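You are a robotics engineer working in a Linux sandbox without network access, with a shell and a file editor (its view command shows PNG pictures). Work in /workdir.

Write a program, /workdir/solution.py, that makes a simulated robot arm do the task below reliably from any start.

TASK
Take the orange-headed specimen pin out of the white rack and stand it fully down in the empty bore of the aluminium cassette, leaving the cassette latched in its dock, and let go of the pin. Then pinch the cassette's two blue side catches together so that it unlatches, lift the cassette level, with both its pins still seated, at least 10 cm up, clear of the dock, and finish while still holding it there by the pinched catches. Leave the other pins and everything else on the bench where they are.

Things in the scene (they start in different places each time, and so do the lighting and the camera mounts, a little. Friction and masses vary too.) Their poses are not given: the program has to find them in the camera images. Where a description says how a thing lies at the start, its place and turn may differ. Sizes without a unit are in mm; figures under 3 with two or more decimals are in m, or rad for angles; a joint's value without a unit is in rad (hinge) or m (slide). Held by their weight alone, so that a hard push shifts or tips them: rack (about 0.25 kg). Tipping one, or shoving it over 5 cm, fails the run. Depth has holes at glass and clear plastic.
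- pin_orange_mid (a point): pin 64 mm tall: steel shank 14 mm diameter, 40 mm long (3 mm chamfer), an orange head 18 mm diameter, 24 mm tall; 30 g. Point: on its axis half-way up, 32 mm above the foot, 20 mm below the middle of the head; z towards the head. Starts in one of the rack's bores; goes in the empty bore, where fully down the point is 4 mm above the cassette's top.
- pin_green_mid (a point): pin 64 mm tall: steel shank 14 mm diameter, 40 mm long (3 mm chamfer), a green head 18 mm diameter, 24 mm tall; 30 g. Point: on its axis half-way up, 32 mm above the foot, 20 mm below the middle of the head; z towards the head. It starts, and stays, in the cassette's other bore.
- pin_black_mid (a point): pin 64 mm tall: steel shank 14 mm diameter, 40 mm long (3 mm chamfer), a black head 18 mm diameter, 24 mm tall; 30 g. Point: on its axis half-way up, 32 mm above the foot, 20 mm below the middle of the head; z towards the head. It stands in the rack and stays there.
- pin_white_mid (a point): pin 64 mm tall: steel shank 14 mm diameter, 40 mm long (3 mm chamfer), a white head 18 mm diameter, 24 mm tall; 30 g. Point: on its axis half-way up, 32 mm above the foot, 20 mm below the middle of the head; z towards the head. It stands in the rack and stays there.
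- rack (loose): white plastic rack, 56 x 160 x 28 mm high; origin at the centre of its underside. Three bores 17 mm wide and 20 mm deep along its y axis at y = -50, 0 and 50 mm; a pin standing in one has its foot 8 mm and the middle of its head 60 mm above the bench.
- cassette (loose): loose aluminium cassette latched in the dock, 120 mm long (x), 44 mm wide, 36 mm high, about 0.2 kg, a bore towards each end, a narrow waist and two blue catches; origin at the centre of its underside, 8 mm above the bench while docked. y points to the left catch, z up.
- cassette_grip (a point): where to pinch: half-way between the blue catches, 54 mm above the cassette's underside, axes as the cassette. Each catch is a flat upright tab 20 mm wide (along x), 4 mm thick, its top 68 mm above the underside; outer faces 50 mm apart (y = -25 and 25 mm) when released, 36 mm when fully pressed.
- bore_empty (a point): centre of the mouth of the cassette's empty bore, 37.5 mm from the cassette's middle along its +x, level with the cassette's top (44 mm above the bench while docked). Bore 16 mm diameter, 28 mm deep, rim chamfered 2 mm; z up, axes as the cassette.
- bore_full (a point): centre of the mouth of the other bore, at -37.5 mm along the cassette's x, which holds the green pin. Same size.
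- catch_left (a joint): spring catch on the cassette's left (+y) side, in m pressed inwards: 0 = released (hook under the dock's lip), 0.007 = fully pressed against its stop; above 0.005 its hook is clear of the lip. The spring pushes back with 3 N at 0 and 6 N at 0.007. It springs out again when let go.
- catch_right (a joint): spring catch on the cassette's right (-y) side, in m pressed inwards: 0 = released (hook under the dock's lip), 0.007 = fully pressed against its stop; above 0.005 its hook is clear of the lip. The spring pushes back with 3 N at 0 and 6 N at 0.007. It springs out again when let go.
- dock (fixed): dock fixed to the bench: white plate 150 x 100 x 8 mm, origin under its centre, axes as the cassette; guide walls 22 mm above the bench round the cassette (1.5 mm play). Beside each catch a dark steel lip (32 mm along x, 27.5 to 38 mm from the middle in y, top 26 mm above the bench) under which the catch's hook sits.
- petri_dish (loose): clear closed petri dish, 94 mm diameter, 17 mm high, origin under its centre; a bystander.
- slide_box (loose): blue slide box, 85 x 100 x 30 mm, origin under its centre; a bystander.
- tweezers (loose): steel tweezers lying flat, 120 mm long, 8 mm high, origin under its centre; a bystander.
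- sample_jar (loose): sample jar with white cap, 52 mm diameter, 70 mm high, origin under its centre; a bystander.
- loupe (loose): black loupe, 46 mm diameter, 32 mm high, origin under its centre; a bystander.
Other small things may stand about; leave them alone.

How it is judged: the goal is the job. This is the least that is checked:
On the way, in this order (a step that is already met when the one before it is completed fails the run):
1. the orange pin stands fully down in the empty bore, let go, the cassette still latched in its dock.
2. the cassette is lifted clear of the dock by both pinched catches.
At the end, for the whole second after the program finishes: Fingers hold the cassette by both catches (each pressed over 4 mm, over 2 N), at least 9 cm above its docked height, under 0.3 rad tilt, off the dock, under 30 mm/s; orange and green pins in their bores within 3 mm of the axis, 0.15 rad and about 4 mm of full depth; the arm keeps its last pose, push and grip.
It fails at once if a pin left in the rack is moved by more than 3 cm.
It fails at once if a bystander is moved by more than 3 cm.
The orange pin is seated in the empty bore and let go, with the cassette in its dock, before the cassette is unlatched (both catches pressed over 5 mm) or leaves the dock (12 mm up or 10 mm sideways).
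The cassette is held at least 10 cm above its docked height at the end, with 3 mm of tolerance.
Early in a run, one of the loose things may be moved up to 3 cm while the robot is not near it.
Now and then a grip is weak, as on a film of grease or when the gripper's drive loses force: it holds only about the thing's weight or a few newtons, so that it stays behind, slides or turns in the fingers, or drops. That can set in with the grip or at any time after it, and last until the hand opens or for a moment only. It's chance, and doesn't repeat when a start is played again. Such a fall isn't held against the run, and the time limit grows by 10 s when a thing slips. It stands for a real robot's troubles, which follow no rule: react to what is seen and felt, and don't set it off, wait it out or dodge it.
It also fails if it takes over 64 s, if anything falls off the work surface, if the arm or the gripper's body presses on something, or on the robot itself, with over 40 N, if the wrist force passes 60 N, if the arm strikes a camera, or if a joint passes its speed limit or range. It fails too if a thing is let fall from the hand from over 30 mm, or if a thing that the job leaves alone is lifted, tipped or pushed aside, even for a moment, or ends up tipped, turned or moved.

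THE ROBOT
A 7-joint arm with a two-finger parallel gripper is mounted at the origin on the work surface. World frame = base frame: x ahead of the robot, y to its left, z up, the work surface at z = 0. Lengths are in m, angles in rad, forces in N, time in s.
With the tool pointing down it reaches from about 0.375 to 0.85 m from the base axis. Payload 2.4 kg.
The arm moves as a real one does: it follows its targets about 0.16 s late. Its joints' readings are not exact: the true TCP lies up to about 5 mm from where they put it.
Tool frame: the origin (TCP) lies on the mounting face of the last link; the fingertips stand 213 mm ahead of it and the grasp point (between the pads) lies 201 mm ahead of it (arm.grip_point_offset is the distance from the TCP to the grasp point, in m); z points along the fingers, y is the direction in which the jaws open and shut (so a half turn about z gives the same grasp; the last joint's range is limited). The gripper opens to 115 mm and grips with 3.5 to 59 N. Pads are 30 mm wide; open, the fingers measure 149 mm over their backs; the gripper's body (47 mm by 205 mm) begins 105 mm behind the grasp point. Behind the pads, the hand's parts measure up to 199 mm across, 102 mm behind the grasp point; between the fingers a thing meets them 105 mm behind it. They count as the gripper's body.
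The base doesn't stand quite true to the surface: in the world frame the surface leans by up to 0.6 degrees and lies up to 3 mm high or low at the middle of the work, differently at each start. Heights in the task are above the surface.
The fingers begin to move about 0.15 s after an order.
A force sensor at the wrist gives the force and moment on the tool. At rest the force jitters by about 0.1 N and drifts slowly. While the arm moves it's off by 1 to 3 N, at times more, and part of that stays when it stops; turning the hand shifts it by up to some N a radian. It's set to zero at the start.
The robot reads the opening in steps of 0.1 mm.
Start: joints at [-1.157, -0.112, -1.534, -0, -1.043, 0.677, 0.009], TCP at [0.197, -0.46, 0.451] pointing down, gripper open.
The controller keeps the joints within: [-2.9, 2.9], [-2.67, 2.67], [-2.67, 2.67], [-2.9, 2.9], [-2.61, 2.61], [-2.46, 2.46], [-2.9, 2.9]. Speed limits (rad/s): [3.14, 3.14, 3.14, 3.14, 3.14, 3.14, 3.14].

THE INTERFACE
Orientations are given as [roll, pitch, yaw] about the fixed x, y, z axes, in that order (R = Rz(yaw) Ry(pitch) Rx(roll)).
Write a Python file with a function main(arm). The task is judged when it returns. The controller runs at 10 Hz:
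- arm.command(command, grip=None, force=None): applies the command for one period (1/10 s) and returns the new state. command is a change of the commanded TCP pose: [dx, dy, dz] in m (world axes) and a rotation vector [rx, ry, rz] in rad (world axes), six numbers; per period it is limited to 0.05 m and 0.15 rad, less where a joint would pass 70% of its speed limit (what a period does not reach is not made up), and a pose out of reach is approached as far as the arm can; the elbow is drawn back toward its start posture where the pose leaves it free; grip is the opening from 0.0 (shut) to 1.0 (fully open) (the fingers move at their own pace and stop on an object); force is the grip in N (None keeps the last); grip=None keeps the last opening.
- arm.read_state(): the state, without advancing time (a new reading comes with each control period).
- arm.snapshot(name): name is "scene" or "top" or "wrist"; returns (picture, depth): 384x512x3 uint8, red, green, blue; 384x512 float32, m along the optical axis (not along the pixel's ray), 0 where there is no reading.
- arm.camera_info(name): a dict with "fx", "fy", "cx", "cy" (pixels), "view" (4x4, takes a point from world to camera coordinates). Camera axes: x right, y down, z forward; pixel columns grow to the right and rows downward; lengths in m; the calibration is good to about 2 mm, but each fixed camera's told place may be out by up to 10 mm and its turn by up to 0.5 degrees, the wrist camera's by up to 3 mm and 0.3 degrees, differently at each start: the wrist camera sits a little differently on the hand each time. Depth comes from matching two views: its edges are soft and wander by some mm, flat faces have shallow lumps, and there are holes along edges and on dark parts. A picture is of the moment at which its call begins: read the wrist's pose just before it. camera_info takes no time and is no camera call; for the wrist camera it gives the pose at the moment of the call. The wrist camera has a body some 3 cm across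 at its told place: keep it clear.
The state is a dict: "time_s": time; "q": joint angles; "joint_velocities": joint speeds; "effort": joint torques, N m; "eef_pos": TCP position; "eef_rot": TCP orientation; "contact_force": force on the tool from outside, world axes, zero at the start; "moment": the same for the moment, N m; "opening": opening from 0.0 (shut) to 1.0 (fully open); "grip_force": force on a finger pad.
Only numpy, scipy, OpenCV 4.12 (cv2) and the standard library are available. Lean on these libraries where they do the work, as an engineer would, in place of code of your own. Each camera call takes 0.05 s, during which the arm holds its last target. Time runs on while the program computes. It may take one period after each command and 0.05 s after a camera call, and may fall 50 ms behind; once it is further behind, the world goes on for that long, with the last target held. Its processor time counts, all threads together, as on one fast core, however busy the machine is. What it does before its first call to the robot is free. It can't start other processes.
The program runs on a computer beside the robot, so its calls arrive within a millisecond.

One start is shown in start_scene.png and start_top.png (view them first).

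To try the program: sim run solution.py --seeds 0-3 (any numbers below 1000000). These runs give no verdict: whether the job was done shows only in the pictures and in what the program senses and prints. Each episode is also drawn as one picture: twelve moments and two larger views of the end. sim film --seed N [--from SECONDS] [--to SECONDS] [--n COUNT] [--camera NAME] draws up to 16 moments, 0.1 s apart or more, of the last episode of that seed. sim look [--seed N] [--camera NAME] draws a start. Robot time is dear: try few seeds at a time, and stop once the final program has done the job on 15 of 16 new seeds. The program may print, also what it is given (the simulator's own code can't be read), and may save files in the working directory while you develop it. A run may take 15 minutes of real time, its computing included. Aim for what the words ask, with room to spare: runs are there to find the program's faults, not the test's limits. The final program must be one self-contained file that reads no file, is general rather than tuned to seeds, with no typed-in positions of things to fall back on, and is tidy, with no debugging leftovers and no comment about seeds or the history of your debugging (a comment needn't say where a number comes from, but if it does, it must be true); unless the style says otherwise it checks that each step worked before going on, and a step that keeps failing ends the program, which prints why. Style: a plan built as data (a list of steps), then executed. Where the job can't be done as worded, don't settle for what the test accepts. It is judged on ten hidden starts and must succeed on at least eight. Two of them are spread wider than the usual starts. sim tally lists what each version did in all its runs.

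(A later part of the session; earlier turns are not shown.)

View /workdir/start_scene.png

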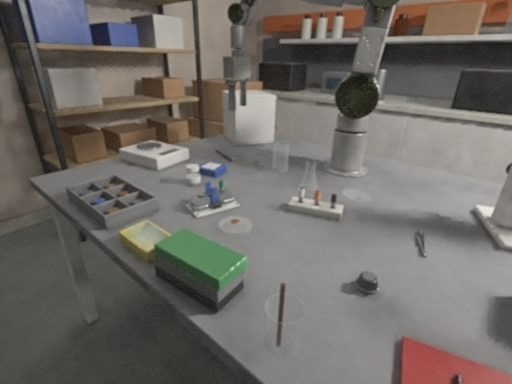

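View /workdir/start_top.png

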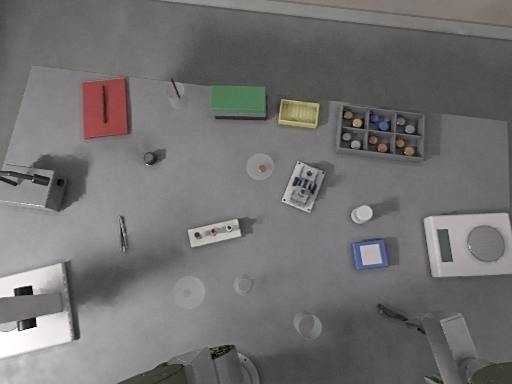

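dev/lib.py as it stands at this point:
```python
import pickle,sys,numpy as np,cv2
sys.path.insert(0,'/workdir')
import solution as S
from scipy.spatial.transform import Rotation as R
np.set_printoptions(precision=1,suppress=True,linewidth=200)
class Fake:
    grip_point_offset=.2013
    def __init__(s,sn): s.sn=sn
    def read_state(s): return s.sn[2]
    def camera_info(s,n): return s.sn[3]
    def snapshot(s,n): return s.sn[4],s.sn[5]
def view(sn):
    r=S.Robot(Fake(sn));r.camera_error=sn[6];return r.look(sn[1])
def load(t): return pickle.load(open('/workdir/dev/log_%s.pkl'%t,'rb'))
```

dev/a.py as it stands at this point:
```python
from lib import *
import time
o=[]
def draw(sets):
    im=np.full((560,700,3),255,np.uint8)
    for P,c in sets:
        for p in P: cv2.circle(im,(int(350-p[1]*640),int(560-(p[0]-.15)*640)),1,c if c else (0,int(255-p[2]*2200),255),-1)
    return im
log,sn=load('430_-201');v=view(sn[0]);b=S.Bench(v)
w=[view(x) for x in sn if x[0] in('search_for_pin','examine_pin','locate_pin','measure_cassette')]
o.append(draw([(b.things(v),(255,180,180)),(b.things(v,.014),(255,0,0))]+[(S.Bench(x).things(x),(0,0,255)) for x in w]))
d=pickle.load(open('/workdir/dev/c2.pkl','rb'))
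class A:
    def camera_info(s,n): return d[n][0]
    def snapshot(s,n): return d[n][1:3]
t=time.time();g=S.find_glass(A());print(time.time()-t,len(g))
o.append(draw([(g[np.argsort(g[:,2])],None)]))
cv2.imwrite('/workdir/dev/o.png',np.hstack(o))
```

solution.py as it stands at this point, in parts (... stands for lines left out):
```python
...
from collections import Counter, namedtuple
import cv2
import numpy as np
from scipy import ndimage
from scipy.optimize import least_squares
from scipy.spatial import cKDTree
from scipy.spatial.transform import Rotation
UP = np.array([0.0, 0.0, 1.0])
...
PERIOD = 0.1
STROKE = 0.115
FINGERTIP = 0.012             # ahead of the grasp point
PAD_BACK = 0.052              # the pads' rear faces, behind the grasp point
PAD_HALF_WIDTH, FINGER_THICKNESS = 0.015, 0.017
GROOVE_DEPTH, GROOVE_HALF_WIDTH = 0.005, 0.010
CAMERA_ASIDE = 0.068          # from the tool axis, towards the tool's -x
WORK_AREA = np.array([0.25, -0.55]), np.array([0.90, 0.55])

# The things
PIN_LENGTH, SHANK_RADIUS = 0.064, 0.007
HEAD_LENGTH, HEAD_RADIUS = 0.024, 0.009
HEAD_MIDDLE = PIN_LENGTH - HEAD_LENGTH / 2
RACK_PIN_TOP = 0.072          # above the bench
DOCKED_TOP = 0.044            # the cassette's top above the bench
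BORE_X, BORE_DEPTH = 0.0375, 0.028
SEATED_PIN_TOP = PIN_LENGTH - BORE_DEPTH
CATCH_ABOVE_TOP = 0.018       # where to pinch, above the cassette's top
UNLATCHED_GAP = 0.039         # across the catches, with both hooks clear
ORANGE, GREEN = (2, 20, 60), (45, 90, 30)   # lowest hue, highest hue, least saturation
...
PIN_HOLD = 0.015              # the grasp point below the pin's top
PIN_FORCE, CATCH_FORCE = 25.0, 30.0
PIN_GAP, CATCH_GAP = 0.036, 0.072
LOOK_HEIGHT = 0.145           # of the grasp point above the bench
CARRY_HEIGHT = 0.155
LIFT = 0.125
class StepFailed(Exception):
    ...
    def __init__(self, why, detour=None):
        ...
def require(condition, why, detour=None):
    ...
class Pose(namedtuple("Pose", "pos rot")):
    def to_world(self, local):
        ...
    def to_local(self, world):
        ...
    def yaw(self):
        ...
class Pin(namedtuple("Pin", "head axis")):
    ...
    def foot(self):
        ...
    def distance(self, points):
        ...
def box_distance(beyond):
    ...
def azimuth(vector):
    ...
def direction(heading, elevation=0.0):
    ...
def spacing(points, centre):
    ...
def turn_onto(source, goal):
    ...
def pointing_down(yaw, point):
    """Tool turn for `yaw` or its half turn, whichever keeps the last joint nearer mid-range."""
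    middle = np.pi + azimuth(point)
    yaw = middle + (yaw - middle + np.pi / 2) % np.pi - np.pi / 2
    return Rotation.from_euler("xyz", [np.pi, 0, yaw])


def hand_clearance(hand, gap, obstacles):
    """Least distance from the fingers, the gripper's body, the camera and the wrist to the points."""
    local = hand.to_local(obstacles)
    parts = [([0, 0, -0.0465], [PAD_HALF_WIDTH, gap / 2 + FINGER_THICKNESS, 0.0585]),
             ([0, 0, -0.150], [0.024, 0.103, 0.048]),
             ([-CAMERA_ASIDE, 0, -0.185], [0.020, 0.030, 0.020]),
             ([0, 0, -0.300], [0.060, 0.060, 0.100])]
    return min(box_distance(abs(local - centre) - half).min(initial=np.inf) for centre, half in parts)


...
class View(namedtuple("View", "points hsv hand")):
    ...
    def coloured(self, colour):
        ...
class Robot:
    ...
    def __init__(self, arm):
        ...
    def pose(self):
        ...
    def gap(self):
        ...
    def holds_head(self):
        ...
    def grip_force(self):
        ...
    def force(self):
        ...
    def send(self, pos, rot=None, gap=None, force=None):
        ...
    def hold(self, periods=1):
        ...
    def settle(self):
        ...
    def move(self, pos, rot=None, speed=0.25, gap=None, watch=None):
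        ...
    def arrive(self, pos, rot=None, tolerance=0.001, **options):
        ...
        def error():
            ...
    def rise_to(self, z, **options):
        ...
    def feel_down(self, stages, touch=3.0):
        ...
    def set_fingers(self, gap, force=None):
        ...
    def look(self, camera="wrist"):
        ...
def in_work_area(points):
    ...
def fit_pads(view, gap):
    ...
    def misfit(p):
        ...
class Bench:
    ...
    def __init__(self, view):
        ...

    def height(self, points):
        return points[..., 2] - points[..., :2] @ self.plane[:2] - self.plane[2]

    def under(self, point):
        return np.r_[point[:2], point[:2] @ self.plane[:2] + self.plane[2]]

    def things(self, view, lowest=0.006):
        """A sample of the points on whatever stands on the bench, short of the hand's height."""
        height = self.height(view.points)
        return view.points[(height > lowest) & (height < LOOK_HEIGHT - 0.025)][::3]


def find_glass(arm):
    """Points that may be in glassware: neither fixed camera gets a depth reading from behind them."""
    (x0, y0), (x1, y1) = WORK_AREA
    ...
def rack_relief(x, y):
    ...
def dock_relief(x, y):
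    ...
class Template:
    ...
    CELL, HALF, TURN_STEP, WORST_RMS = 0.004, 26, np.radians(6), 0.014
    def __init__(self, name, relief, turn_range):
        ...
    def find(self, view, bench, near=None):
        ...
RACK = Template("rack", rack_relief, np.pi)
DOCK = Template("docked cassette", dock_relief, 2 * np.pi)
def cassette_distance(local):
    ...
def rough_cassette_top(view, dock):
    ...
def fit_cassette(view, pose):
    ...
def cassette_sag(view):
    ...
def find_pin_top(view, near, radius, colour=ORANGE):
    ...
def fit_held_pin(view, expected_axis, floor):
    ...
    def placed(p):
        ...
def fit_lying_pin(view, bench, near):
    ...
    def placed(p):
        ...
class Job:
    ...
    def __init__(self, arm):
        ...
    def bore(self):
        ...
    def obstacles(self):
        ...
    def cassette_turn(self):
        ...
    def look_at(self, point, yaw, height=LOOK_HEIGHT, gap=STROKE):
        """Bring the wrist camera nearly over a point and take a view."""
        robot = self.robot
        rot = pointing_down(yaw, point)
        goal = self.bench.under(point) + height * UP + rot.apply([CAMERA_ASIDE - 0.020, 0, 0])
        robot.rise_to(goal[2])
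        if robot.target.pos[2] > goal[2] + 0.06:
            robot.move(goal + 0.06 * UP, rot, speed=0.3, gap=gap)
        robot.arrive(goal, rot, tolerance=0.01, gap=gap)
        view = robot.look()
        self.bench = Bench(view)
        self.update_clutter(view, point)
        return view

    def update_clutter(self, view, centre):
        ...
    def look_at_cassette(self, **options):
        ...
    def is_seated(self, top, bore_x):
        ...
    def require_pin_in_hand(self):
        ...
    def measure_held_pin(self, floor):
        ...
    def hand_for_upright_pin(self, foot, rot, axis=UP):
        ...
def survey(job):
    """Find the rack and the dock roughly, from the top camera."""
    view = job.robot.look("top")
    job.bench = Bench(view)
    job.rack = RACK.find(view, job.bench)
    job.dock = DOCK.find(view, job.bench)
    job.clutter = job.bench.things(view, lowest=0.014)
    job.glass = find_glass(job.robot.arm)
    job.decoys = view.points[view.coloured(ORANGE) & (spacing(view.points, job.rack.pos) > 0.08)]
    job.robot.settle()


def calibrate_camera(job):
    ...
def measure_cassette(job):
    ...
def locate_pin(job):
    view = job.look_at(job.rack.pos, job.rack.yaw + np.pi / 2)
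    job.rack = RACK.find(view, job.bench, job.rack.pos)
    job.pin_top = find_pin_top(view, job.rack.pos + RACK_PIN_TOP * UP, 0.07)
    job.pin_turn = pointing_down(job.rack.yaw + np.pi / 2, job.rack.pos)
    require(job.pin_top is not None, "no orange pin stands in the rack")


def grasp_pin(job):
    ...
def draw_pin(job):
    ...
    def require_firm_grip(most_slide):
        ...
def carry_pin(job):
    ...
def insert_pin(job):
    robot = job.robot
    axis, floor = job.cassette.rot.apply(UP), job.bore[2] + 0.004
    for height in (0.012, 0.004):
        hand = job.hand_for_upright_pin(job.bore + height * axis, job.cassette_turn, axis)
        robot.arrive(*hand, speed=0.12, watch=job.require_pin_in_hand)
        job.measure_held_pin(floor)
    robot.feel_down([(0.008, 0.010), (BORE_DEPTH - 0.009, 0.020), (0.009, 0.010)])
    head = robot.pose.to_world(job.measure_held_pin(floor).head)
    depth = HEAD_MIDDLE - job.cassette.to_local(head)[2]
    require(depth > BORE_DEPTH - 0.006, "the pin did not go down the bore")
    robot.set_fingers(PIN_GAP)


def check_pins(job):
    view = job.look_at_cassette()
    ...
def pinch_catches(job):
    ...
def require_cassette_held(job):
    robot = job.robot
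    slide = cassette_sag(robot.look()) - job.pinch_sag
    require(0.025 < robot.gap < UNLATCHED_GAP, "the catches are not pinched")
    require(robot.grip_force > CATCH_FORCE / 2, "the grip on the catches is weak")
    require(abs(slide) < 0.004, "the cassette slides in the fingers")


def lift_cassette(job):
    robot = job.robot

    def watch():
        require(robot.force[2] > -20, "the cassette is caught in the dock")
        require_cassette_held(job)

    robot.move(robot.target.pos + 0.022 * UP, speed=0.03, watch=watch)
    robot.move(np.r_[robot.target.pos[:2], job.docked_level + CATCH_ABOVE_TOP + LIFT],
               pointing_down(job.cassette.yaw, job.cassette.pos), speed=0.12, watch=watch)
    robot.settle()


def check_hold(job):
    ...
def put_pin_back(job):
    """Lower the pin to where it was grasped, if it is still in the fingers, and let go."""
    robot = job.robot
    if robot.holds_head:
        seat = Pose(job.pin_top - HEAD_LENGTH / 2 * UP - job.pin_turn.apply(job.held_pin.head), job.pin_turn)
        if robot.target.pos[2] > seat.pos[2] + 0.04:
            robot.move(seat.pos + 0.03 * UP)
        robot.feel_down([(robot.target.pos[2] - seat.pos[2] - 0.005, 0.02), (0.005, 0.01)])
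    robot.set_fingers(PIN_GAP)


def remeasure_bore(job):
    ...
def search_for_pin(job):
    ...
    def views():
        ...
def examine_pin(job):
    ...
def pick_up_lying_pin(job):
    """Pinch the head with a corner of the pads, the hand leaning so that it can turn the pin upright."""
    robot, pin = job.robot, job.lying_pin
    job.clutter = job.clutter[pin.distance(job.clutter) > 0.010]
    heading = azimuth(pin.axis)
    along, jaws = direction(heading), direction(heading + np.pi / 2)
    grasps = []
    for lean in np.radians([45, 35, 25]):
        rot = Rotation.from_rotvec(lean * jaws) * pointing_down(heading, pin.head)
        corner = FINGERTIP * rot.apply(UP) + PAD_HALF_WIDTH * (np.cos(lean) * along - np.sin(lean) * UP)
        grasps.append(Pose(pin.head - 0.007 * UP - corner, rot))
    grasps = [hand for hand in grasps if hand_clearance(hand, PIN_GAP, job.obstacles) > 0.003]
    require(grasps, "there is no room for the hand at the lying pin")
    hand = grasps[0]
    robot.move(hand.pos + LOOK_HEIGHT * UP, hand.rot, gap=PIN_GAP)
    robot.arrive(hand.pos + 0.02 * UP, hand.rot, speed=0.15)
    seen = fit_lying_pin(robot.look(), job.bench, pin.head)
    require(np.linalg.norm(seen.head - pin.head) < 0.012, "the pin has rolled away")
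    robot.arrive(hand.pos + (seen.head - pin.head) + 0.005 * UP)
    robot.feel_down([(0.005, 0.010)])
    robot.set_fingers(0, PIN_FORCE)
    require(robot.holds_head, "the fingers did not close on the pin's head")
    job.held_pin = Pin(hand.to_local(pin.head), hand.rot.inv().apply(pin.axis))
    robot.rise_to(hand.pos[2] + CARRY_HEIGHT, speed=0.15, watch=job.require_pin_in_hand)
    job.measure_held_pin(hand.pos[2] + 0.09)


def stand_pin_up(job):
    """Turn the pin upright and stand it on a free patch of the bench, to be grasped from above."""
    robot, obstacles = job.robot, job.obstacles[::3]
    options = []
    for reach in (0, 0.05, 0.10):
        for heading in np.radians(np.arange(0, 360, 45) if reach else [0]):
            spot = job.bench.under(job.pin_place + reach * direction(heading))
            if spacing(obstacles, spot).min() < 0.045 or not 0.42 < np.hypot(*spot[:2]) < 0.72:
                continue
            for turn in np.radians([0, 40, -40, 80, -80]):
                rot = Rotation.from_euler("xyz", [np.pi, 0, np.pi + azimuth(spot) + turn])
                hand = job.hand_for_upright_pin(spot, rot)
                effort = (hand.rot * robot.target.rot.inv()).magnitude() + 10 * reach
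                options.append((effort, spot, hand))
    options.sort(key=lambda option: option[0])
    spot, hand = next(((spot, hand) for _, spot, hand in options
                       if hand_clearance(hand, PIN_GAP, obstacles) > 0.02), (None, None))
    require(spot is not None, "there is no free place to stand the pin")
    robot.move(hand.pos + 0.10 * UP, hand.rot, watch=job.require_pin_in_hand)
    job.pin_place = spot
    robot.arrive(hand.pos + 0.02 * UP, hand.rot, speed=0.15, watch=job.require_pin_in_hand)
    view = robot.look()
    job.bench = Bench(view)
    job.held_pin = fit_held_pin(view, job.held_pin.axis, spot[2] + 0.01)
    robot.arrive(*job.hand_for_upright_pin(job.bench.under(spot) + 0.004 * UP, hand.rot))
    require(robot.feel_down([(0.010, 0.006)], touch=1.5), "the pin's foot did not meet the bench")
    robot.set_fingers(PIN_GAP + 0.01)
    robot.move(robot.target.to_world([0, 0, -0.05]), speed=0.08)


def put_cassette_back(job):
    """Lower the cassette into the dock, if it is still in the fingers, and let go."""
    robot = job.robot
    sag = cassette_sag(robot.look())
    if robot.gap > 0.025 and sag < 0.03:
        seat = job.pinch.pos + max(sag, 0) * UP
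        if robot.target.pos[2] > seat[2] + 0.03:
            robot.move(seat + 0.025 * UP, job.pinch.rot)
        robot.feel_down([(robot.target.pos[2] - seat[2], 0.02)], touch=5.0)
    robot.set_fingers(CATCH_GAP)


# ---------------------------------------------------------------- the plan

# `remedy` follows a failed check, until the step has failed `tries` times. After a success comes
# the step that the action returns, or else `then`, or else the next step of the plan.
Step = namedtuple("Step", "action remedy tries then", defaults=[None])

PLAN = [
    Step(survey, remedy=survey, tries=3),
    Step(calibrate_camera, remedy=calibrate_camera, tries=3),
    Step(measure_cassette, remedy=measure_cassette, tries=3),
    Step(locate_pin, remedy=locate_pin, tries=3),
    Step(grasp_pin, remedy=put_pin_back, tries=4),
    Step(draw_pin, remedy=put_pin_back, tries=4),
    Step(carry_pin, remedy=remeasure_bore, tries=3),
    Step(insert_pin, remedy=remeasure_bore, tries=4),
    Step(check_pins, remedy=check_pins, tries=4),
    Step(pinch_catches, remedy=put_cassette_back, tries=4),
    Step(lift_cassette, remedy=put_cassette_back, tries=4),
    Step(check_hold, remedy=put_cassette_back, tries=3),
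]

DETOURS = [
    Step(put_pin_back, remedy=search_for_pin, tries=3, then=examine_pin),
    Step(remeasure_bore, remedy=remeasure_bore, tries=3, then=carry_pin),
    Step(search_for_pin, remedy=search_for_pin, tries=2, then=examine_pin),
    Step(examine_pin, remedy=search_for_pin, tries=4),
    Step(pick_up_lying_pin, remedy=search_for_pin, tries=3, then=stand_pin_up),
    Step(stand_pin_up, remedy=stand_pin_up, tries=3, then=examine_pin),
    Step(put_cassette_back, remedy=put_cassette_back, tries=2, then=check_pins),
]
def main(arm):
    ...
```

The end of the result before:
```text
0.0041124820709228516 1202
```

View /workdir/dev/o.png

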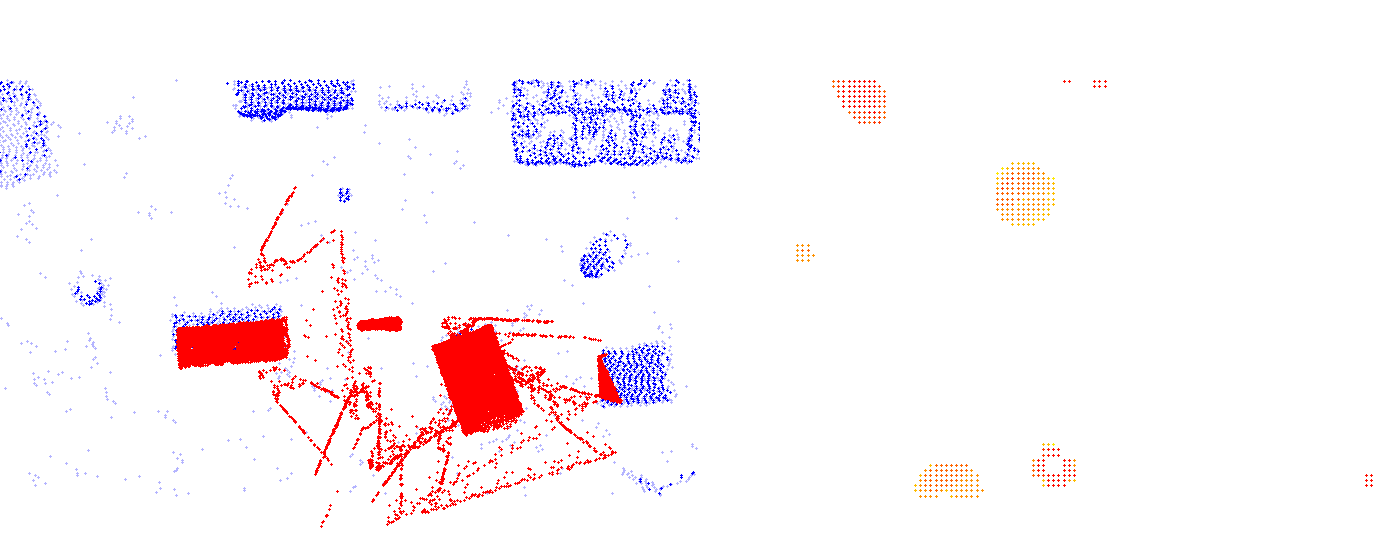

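```bash
cd /workdir; python3 - <<'E'
s=open('solution.py').read()
def rep(a,b,n=1):
    global s
    assert s.count(a)>=1,a
    s=s.replace(a,b)
rep('''    def things(self, view, lowest=0.006):
        """A sample of the points on whatever stands on the bench, short of the hand's height."""
        height = self.height(view.points)
        return view.points[(height > lowest) & (height < LOOK_HEIGHT - 0.025)][::3]''','''    def things(self, view, lowest=0.006, grain=0.004):
        """Points on whatever stands on the bench, without the stray ones along the edges in depth."""
        height = self.height(view.points)
        points = view.points[(height > lowest) & (height < LOOK_HEIGHT - 0.025)][::3]
        return points[cKDTree(points).query(points, k=[16])[0][:, 0] < grain]''')
rep("lowest=0.014)","lowest=0.014, grain=0.02)")
open('solution.py','w').write(s)
E
sed -i 's/b.things(v,.014)/b.things(v,.014,.02)/' dev/a.py; python3 dev/a.py
cat > dev/h_cas.py <<'E'
def HOOK(s,w,c,grip,force):
    k=int(s.job.dock.pos[0]*1000/4)%2 if 'k' not in s.mem and w=='lift_cassette' else s.mem.get('k')
    if w=='lift_cassette': s.mem['k']=k
    if w=='lift_cassette' and not s.mem.get('done') and s.n==14:
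        s.mem['done']=1; print('inject',MODE)
        if MODE==0: force=3.5
        else: grip=.5; s.mem['re']=3
    elif s.mem.get('re'):
        s.mem['re']-=1
        if not s.mem['re'] and grip is None: grip=0.
    return c,grip,force
E
cat solution.py dev/wrap.py dev/h_drop.py > dev/run.py; sim run dev/run.py --seeds 9,11
(cat solution.py dev/wrap.py dev/h_cas.py; echo MODE=0) > dev/run.py; sim run dev/run.py --seeds 12
(cat solution.py dev/wrap.py dev/h_cas.py; echo MODE=1) > dev/run.py; sim run dev/run.py --seeds 13
```

View /workdir/dev/o.png

```text
0.0035698413848876953 1202
seed 9: stopped at 68.20 s: the program stopped with an error, or used up its computing time (68.2 s, 0.6 s of it while the program computed)
  peaks (forces smoothed over 0.04 s; joint_speed as a share of its limit): {'wrist_N': 16.49, 'joint_speed': 0.41}
  printed:
    Traceback (most recent call last):
      File "/workdir/dev/run.py", line 942, in main
        _pk.dump((a.log,a.snaps),open('/workdir/dev/log_%s.pkl'%tag,'wb'))
        ~~~~~~~~^^^^^^^^^^^^^^^^^^^^^^^^^^^^^^^^^^^^^^^^^^^^^^^^^^^^^^^^^^
    OSError: [Errno 27] File too large
    draw_pin failed: the grip on the pin is weak.
    draw_pin failed: the grip on the pin is weak.
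    carry_pin failed: the pin has left the fingers.
    Holding the cassette 124 mm up, 0.3 degrees from level.
    Done.
    survey@0.1 calibrate_camera@0.6 measure_cassette@0.6 locate_pin@4.0 grasp_pin@6.4 draw_pin@9.6 put_pin_back@10.3 examine_pin@11.6 grasp_pin@13.1 draw_pin@15.9 put_pin_back@17.5 examine_pin@20.7 grasp_pin@22.2 draw_pin@25.0 carry_pin@26.6 search_for_pin@27.8 examine_pin@29.9 pick_up_lying_pin@31.5 stand_pin_up@38.5 examine_pin@45.6 grasp_pin@47.7 draw_pin@50.6 carry_pin@52.3 insert_pin@54.9 check_pins@60.7 pinch_catches@62.5 lift_cassette@65.2 check_hold@68.2
    tag 432_-199 cam [ 0.5 -1.3  0. ] qmax [1.2 0.6 1.9 0.7 1.1 0.9 2.2]
    weak [('draw_pin', 9.7, 2.4), ('draw_pin', 9.8, 1.7), ('draw_pin', 9.9, 1.7), ('draw_pin', 10.0, 1.6), ('draw_pin', 10.1, 1.7), ('draw_pin', 10.2, 1.7)]
seed 11: ran (55.07 s, 0.72 s of it while the program computed)
  peaks (forces smoothed over 0.04 s; joint_speed as a share of its limit): {'wrist_N': 11.35, 'joint_speed': 0.57}
  printed:
    carry_pin failed: the pin has left the fingers.
    Holding the cassette 124 mm up, 0.2 degrees from level.
    Done.
    survey@0.1 calibrate_camera@0.6 measure_cassette@0.6 locate_pin@4.2 grasp_pin@7.1 draw_pin@10.1 carry_pin@11.7 search_for_pin@12.9 examine_pin@15.3 pick_up_lying_pin@17.0 stand_pin_up@23.6 examine_pin@31.3 grasp_pin@34.0 draw_pin@37.4 carry_pin@39.0 insert_pin@39.8 check_pins@46.1 pinch_catches@48.0 lift_cassette@50.8 check_hold@53.6
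    tag 496_63 cam [ 3.2 -1.1  2. ] qmax [1.2 0.9 2.7 0.5 1.9 1.4 1.3]
    weak [('carry_pin', 12.5, 0.0), ('carry_pin', 12.6, 0.0), ('carry_pin', 12.7, 0.0), ('carry_pin', 12.8, 0.0), ('carry_pin', 12.9, 0.0)]
seed 9 drawn, picture: /workdir/pics/film_21_9.png
seed 11 drawn, picture: /workdir/pics/film_21_11.png
2 run
seed 12: stopped at 34.16 s: the program stopped with an error, or used up its computing time (34.16 s, 0.76 s of it while the program computed)
  peaks (forces smoothed over 0.04 s; joint_speed as a share of its limit): {'wrist_N': 8.61, 'joint_speed': 0.27}
  printed:
    Traceback (most recent call last):
      File "/workdir/dev/run.py", line 942, in main
        _pk.dump((a.log,a.snaps),open('/workdir/dev/log_%s.pkl'%tag,'wb'))
        ~~~~~~~~^^^^^^^^^^^^^^^^^^^^^^^^^^^^^^^^^^^^^^^^^^^^^^^^^^^^^^^^^^
    OSError: [Errno 27] File too large
    inject 0
    lift_cassette failed: the catches are not pinched.
    Holding the cassette 124 mm up, 0.3 degrees from level.
    Done.
    survey@0.1 calibrate_camera@0.6 measure_cassette@0.6 locate_pin@3.8 grasp_pin@6.4 draw_pin@9.2 carry_pin@10.8 insert_pin@12.8 check_pins@18.1 pinch_catches@20.0 lift_cassette@22.4 put_cassette_back@24.5 check_pins@27.0 pinch_catches@28.8 lift_cassette@31.5 check_hold@34.1
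    tag 614_-190 cam [-0.1  0.3 -1.4] qmax [1.2 0.5 1.5 0.  1.  0.8 0.6]
    weak [('lift_cassette', 24.4, 4.2)]
seed 12 drawn, picture: /workdir/pics/film_22_12.png
1 run
seed 13: stopped at 24.57 s: the force at the wrist passed 60 N (24.57 s, 0.62 s of it while the program computed)
  peaks (forces smoothed over 0.04 s; joint_speed as a share of its limit): {'wrist_N': 60.1, 'joint_speed': 0.33}
  printed:
    inject 1
    lift_cassette failed: the catches are not pinched.
seed 13 drawn, picture: /workdir/pics/film_23_13.png
1 run
```

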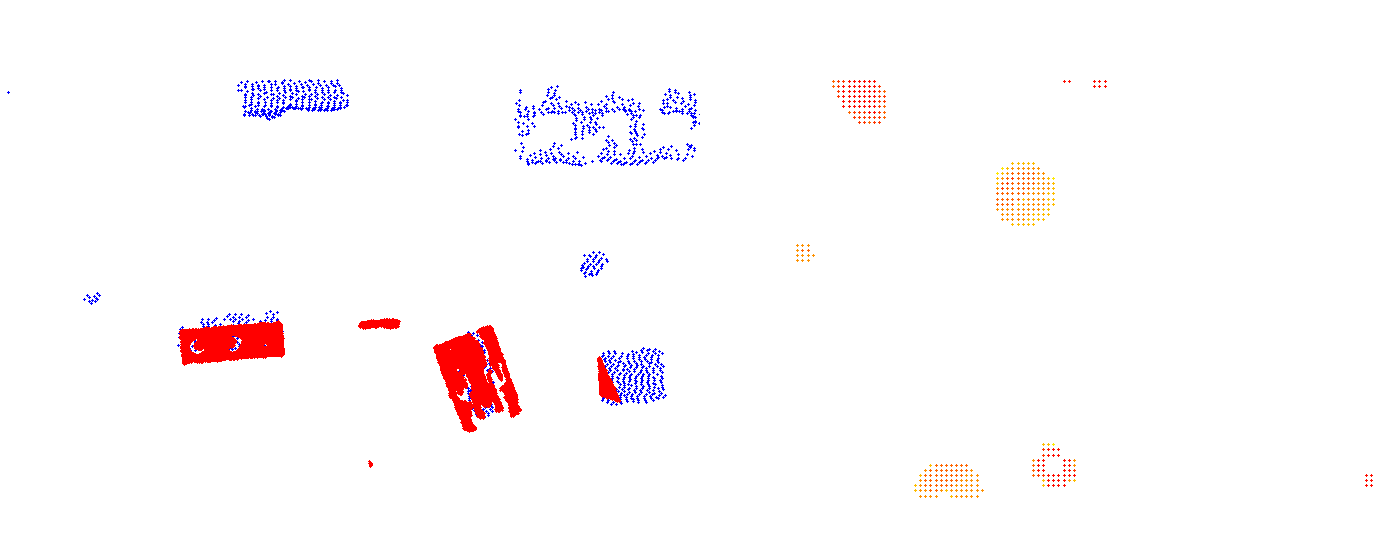

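```bash
cd /workdir; sim film --seed 13 --from 23.3 --to 24.6 --n 12 --camera wrist; cat > dev/a.py <<'E'
from lib import *
log,sn=load('496_63')
for st,s,t,g in log[::3]:
    if st in('pick_up_lying_pin','stand_pin_up'): print(st[:5],round(s['time_s'],1),(s['eef_pos']*1000),round(np.hypot(*s['eef_pos'][:2]),3),s['q'].round(2).tolist())
E
python3 dev/a.py
```

```text
picture: /workdir/pics/part_0_13.png
pick_ 17.1 [473.8 -24.  345.2] 0.474 [-0.04, -0.15, -1.77, 0.0, -1.01, 0.51, -0.04]
pick_ 17.4 [481.2 -19.8 344.6] 0.482 [-0.02, -0.11, -1.74, -0.02, -1.0, 0.54, -0.08]
pick_ 17.7 [503.5  -4.2 345.6] 0.504 [0.05, -0.01, -1.65, -0.1, -1.0, 0.61, -0.23]
pick_ 18.0 [528.3  22.7 342.5] 0.529 [0.16, 0.11, -1.54, -0.22, -0.99, 0.69, -0.45]
pick_ 18.3 [543.2  52.9 335.3] 0.546 [0.27, 0.2, -1.49, -0.35, -0.99, 0.75, -0.68]
pick_ 18.6 [547.4  75.6 329.4] 0.553 [0.35, 0.24, -1.48, -0.45, -0.98, 0.77, -0.87]
pick_ 18.9 [547.4  84.4 327.9] 0.554 [0.39, 0.25, -1.49, -0.49, -0.98, 0.77, -0.96]
pick_ 19.2 [546.2  83.9 303.9] 0.553 [0.39, 0.27, -1.52, -0.5, -0.97, 0.75, -0.94]
pick_ 19.5 [545.6  85.2 243.5] 0.552 [0.39, 0.34, -1.56, -0.5, -0.92, 0.69, -0.9]
pick_ 19.8 [545.4  83.7 206.2] 0.552 [0.38, 0.39, -1.58, -0.49, -0.89, 0.66, -0.86]
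pick_ 20.1 [546.2  83.7 204.3] 0.553 [0.38, 0.39, -1.58, -0.49, -0.89, 0.65, -0.86]
pick_ 20.5 [545.4  82.6 195.2] 0.552 [0.38, 0.4, -1.59, -0.49, -0.89, 0.64, -0.85]
pick_ 20.8 [544.9  81.8 188.4] 0.551 [0.38, 0.41, -1.59, -0.49, -0.88, 0.64, -0.85]
pick_ 21.1 [545.   81.7 188.2] 0.551 [0.38, 0.41, -1.59, -0.49, -0.88, 0.64, -0.85]
pick_ 21.4 [545.5  81.3 188.6] 0.552 [0.38, 0.41, -1.59, -0.5, -0.88, 0.64, -0.85]
pick_ 21.7 [545.4  81.1 188.4] 0.551 [0.38, 0.41, -1.59, -0.5, -0.88, 0.63, -0.85]
pick_ 22.0 [545.5  81.1 185.9] 0.551 [0.38, 0.42, -1.59, -0.5, -0.88, 0.63, -0.85]
pick_ 22.3 [545.4  81.1 184.6] 0.551 [0.38, 0.42, -1.59, -0.5, -0.88, 0.63, -0.85]
pick_ 22.6 [545.7  81.2 184.7] 0.552 [0.38, 0.42, -1.59, -0.5, -0.88, 0.63, -0.85]
pick_ 22.9 [546.4  80.6 203.7] 0.552 [0.38, 0.39, -1.58, -0.5, -0.9, 0.64, -0.86]
pick_ 23.2 [546.7  80.5 263.8] 0.553 [0.38, 0.31, -1.55, -0.5, -0.95, 0.69, -0.91]
pick_ 23.5 [546.2  81.5 319.8] 0.552 [0.39, 0.26, -1.5, -0.5, -0.99, 0.75, -0.96]
stand 23.8 [545.5  81.4 338.5] 0.551 [0.39, 0.24, -1.48, -0.5, -1.0, 0.76, -0.97]
stand 24.1 [541.1  70.5 345.7] 0.546 [0.36, 0.19, -1.51, -0.47, -1.0, 0.73, -0.92]
stand 24.4 [528.9  44.7 354.7] 0.531 [0.29, 0.07, -1.6, -0.39, -0.99, 0.63, -0.8]
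stand 24.7 [504.   11.8 359.1] 0.504 [0.18, -0.12, -1.75, -0.29, -0.97, 0.47, -0.65]
stand 25.0 [468.8 -18.1 350.5] 0.469 [0.07, -0.35, -1.97, -0.17, -0.95, 0.27, -0.5]
stand 25.3 [433.1 -36.6 328.3] 0.435 [-0.04, -0.58, -2.2, -0.07, -0.93, 0.06, -0.35]
stand 25.6 [406.7 -42.9 301.6] 0.409 [-0.09, -0.78, -2.4, -0.0, -0.91, -0.12, -0.19]
stand 25.9 [392.5 -43.8 281.6] 0.395 [-0.09, -0.9, -2.53, -0.02, -0.91, -0.24, -0.02]
stand 26.2 [390.9 -43.1 273.1] 0.393 [-0.08, -0.93, -2.57, -0.05, -0.9, -0.29, 0.06]
stand 26.5 [390.7 -42.3 222.9] 0.393 [-0.06, -0.83, -2.63, -0.09, -0.84, -0.37, 0.11]
stand 26.8 [390.3 -41.8 194.2] 0.393 [-0.04, -0.75, -2.65, -0.15, -0.79, -0.42, 0.18]
stand 27.1 [391.3 -41.7 194.5] 0.394 [-0.04, -0.74, -2.65, -0.15, -0.79, -0.43, 0.19]
stand 27.4 [391.1 -41.5 193.2] 0.393 [-0.04, -0.74, -2.65, -0.15, -0.79, -0.44, 0.19]
stand 27.8 [389.  -42.2 181.4] 0.391 [-0.02, -0.71, -2.66, -0.22, -0.78, -0.47, 0.27]
stand 28.1 [388.5 -42.7 172.7] 0.391 [-0.03, -0.68, -2.67, -0.21, -0.76, -0.49, 0.25]
stand 28.4 [387.9 -43.2 171.4] 0.39 [-0.05, -0.68, -2.67, -0.16, -0.76, -0.5, 0.18]
stand 28.7 [386.3 -44.8 169.2] 0.389 [-0.16, -0.66, -2.65, 0.16, -0.8, -0.54, -0.19]
stand 29.0 [386.3 -44.5 169.3] 0.389 [-0.17, -0.66, -2.64, 0.18, -0.8, -0.54, -0.22]
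stand 29.3 [386.6 -45.5 169.3] 0.389 [-0.17, -0.66, -2.64, 0.17, -0.8, -0.54, -0.2]
stand 29.6 [387.6 -45.3 168.9] 0.39 [-0.16, -0.66, -2.65, 0.15, -0.78, -0.53, -0.18]
stand 29.9 [388.1 -45.6 168.4] 0.391 [-0.15, -0.66, -2.65, 0.13, -0.77, -0.53, -0.15]
stand 30.2 [382.8 -44.3 161.4] 0.385 [-0.14, -0.66, -2.66, 0.12, -0.78, -0.51, -0.13]
stand 30.5 [384.2 -44.  163.9] 0.387 [-0.14, -0.66, -2.66, 0.11, -0.78, -0.51, -0.13]
stand 30.8 [381.6 -43.1 164.2] 0.384 [-0.14, -0.67, -2.66, 0.11, -0.8, -0.53, -0.13]
stand 31.1 [362.8 -40.1 177.2] 0.365 [-0.16, -0.73, -2.65, 0.13, -0.99, -0.65, -0.16]
```

View /workdir/pics/part_0_13.png

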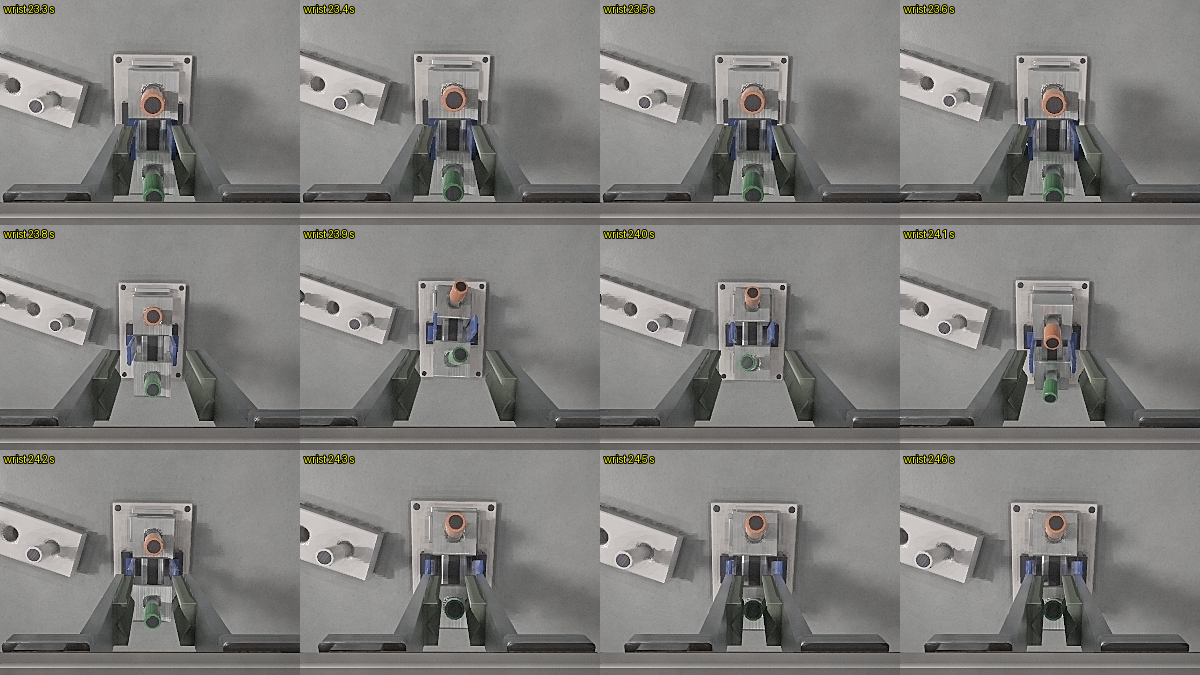

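```bash
cd /workdir; python3 - <<'E'
s=open('solution.py').read()
def rep(a,b,n=1):
    global s
    assert s.count(a)>=1,a
    s=s.replace(a,b)
rep("k=[16]","k=[12]");rep("grain=0.02)","grain=0.025)")
a=s.index("def put_cassette_back");b=s.index("# ---------------------------------------------------------------- the plan")
s=s[:a]+'''def put_cassette_back(job):
    """Lower the cassette into the dock for as long as it stays in the fingers."""
    robot = job.robot

    def remaining_sag():
        sag = cassette_sag(robot.look())
        require(0.025 < robot.gap < 0.052 and sag < 0.022, "the cassette has left the fingers")
        return sag

    remaining_sag()
    if robot.target.pos[2] > job.pinch.pos[2] + 0.04:
        robot.move(job.pinch.pos + 0.035 * UP, job.pinch.rot, speed=0.12, watch=remaining_sag)
    robot.feel_down([(robot.target.pos[2] - job.pinch.pos[2] - max(remaining_sag(), 0), 0.02)], touch=5.0)


def let_go_of_cassette(job):
    job.robot.set_fingers(CATCH_GAP)
    require(job.robot.gap > CATCH_GAP - 0.005, "the fingers did not open")


'''+s[b:]
rep("    Step(put_cassette_back, remedy=put_cassette_back, tries=2, then=check_pins),","""    Step(put_cassette_back, remedy=let_go_of_cassette, tries=4, then=let_go_of_cassette),
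    Step(let_go_of_cassette, remedy=let_go_of_cassette, tries=2, then=check_pins),""")
rep("Step(pinch_catches, remedy=put_cassette_back","Step(pinch_catches, remedy=let_go_of_cassette")
rep('''def hand_clearance(''','''def reach_margin(hand):
    """How far the wrist is inside the ring round the base in which the elbow is clear of its limits."""
    radius = np.hypot(*hand.to_world([0, 0, -0.33])[:2])
    return min(radius - 0.30, 0.85 - radius)


def hand_clearance(''')
rep("grasps = [hand for hand in grasps if hand_clearance(hand, PIN_GAP, job.obstacles) > 0.003]","""grasps = [hand for hand in grasps
              if reach_margin(hand) > 0 and hand_clearance(hand, PIN_GAP, job.obstacles) > 0.003]""")
rep("""                effort = (hand.rot * robot.target.rot.inv()).magnitude() + 10 * reach
                options.append((effort, spot, hand))""","""                if reach_margin(hand) > 0.05:
                    effort = (hand.rot * robot.target.rot.inv()).magnitude() + 10 * reach
                    options.append((effort, spot, hand))""")
rep("for reach in (0, 0.05, 0.10):","for reach in (0, 0.05, 0.10, 0.15):")
rep('''    robot.set_fingers(PIN_GAP)


def check_pins''','''    robot.set_fingers(PIN_GAP)
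    require(robot.gap > PIN_GAP - 0.005, "the fingers did not open", put_pin_back)


def check_pins''') if False else None
open('solution.py','w').write(s)
w=open('dev/wrap.py').read()
w=w.replace("(a.log,a.snaps)","(a.log,[x for i,x in enumerate(a.snaps) if x[0] not in('lift_cassette','put_cassette_back') or i%6==0][-28:])")
open('dev/wrap.py','w').write(w)
E
rm dev/log_*; (cat solution.py dev/wrap.py dev/h_cas.py; echo MODE=1) > dev/run.py; sim run dev/run.py --seeds 13,14
cat > dev/h_off.py <<'E'
def HOOK(s,w,c,grip,force):
    if w=='carry_pin' and not s.mem.get('done'):
        s.mem['done']=1; k=s.job.cassette; s.job.cassette=Pose(k.pos+OFF,k.rot)
    return c,grip,force
E
(cat solution.py dev/wrap.py dev/h_off.py; echo "OFF=np.array([.0022,-.0025,0])") > dev/run.py; sim run dev/run.py --seeds 15
(cat solution.py dev/wrap.py dev/h_off.py; echo "OFF=np.array([.006,.007,0])") > dev/run.py; sim run dev/run.py --seeds 16
```

```text
seed 13: ran (66.51 s, 1.01 s of it while the program computed)
  peaks (forces smoothed over 0.04 s; joint_speed as a share of its limit): {'wrist_N': 10.87, 'joint_speed': 0.67}
  printed:
    inject 1
    lift_cassette failed: the catches are not pinched.
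    put_cassette_back failed: the cassette has left the fingers.
    check_pins failed: the orange pin is not fully down in its bore.
    examine_pin failed: no orange head lies here.
    Holding the cassette 123 mm up, 0.4 degrees from level.
    Done.
    survey@0.1 calibrate_camera@0.6 measure_cassette@0.6 locate_pin@3.7 grasp_pin@5.6 draw_pin@8.4 carry_pin@10.0 insert_pin@11.6 check_pins@17.1 pinch_catches@19.0 lift_cassette@21.3 put_cassette_back@23.6 let_go_of_cassette@23.8 check_pins@24.3 examine_pin@25.4 search_for_pin@26.3 examine_pin@28.6 pick_up_lying_pin@30.6 stand_pin_up@37.7 examine_pin@45.1 grasp_pin@47.6 draw_pin@50.5 carry_pin@52.2 insert_pin@53.0 check_pins@58.2 pinch_catches@60.1 lift_cassette@62.4 check_hold@65.2
    tag 463_-84 cam [ 0.4 -1.7 -1. ] qmax [1.2 1.1 2.2 1.  1.1 1.5 1.9]
    weak [('lift_cassette', 23.5, 4.9), ('draw_pin', 50.6, 5.9), ('draw_pin', 50.7, 3.2), ('draw_pin', 50.8, 3.1), ('draw_pin', 50.9, 3.1)]
seed 14: ran (34.61 s, 0.71 s of it while the program computed)
  peaks (forces smoothed over 0.04 s; joint_speed as a share of its limit): {'wrist_N': 11.37, 'joint_speed': 0.42}
  printed:
    inject 1
    lift_cassette failed: the catches are not pinched.
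    put_cassette_back failed: the cassette has left the fingers.
    Holding the cassette 123 mm up, 0.4 degrees from level.
    Done.
    survey@0.1 calibrate_camera@0.6 measure_cassette@0.6 locate_pin@4.2 grasp_pin@7.3 draw_pin@10.4 carry_pin@12.0 insert_pin@14.3 check_pins@20.0 pinch_catches@21.9 lift_cassette@24.1 put_cassette_back@26.4 let_go_of_cassette@26.6 check_pins@27.1 pinch_catches@28.2 lift_cassette@30.5 check_hold@33.3
    tag 498_-170 cam [ 2.3 -0.7  0.7] qmax [1.2 0.4 1.7 0.  1.  0.7 1.5]
    weak [('lift_cassette', 26.4, 4.9)]
seed 13 drawn, picture: /workdir/pics/film_25_13.png
seed 14 drawn, picture: /workdir/pics/film_25_14.png
2 run
seed 15: ran (26.44 s, 0.59 s of it while the program computed)
  peaks (forces smoothed over 0.04 s; joint_speed as a share of its limit): {'wrist_N': 11.48, 'joint_speed': 0.31}
  printed:
    Holding the cassette 124 mm up, 0.2 degrees from level.
    Done.
    survey@0.1 calibrate_camera@0.6 measure_cassette@0.6 locate_pin@4.8 grasp_pin@6.6 draw_pin@9.4 carry_pin@11.1 insert_pin@12.5 check_pins@17.6 pinch_catches@19.4 lift_cassette@22.2 check_hold@25.0
    tag 508_236 cam [ 0.7  2.6 -0.9] qmax [1.2 0.2 1.7 0.  1.  0.7 1. ]
    weak []
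seed 15 drawn, picture: /workdir/pics/film_26_15.png
1 run
seed 16: ran (34.67 s, 0.67 s of it while the program computed)
  peaks (forces smoothed over 0.04 s; joint_speed as a share of its limit): {'wrist_N': 11.08, 'joint_speed': 0.25}
  printed:
    insert_pin failed: the pin did not go down the bore.
    Holding the cassette 124 mm up, 0.5 degrees from level.
    Done.
    survey@0.1 calibrate_camera@0.6 measure_cassette@0.6 locate_pin@3.2 grasp_pin@6.0 draw_pin@9.1 carry_pin@10.7 insert_pin@13.2 remeasure_bore@16.6 carry_pin@19.1 insert_pin@19.8 check_pins@25.7 pinch_catches@27.7 lift_cassette@30.4 check_hold@33.3
    tag 470_-286 cam [ 2.6  0.3 -0.3] qmax [1.2 0.3 1.8 0.  1.  0.7 1.4]
    weak []
seed 16 drawn, picture: /workdir/pics/film_27_16.png
1 run
```

View /workdir/pics/film_25_13.png

```bash
cd /workdir; python3 - <<'E'
s=open('solution.py').read()
def rep(a,b,n=1):
    global s
    assert s.count(a)>=1,a
    s=s.replace(a,b)
rep("CAMERA_ASIDE - 0.020, 0, 0","CAMERA_ASIDE - 0.030, 0, 0")
rep("job.look_at(job.rack.pos, job.rack.yaw + np.pi / 2)","job.look_at(job.rack.pos, job.rack.yaw + np.pi / 2, height=LOOK_HEIGHT + 0.03)")
rep("    job.measure_held_pin(hand.pos[2] + 0.09)\n","")
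rep("np.array([0.25, -0.55]), np.array([0.90, 0.55])","np.array([0.22, -0.58]), np.array([0.93, 0.58])")
open('solution.py','w').write(s)
E
cat > dev/a.py <<'E'
from lib import *
import glob
for f in glob.glob('/workdir/dev/log_*.pkl'):
    t=f.split('log_')[1][:-4];log,sn=load(t)
    if sn[0][1]!='top': continue
    v=view(sn[0]);b=S.Bench(v);out=[]
    for T in (S.RACK,S.DOCK):
        def rms(v):
            lo,hi=0,.03
            for _ in range(6):
                T.WORST_RMS=(lo+hi)/2
                try: p=T.find(v,b);hi=T.WORST_RMS
                except S.StepFailed: lo=T.WORST_RMS
            return round(hi*1000,1),p
        r,p=rms(v);P=v.points.copy();m=S.spacing(P,p.pos)<.095;P[m,2]-=b.height(P[m])
        out.append((r,rms(v._replace(points=P))[0]))
    print(t,out)
E
python3 dev/a.py
cat > dev/h_flip.py <<'E'
def pointing_down(yaw, point):
    middle = np.pi + azimuth(point)+.9
    yaw = middle + (yaw - middle + np.pi / 2) % np.pi - np.pi / 2
    return Rotation.from_euler("xyz", [np.pi, 0, yaw])
E
cat solution.py dev/wrap.py dev/h_flip.py > dev/run.py; sim run dev/run.py --seeds 0
```

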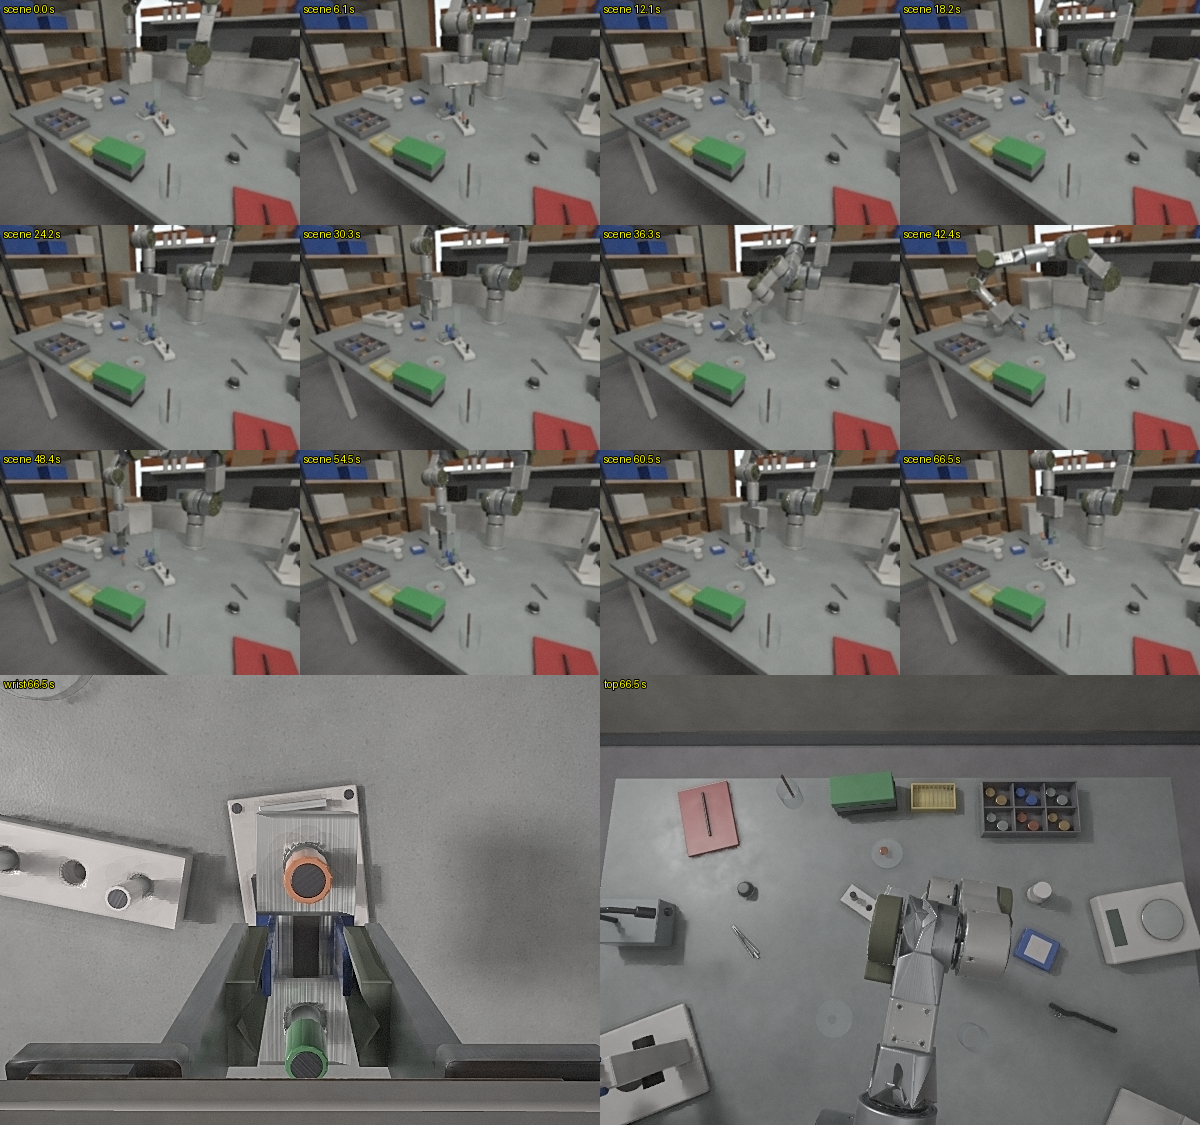

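```text
508_236 [(7.0, 13.6), (6.6, 12.7)]
470_-286 [(8.0, 14.1), (6.1, 12.2)]
498_-170 [(7.5, 13.1), (6.1, 12.2)]
seed 0: ran (27.6 s, 0.55 s of it while the program computed)
  peaks (forces smoothed over 0.04 s; joint_speed as a share of its limit): {'wrist_N': 11.71, 'joint_speed': 0.25}
  printed:
    Holding the cassette 123 mm up, 0.1 degrees from level.
    Done.
    survey@0.1 calibrate_camera@0.6 measure_cassette@0.6 locate_pin@6.0 grasp_pin@8.2 draw_pin@11.2 carry_pin@12.8 insert_pin@14.0 check_pins@19.6 pinch_catches@21.1 lift_cassette@23.4 check_hold@26.2
    tag 494_170 cam [ 2.3 -1.   0.2] qmax [1.2 0.1 1.8 0.  1.  0.7 2.2]
    weak []
seed 0 drawn, picture: /workdir/pics/film_28_0.png
1 run
```

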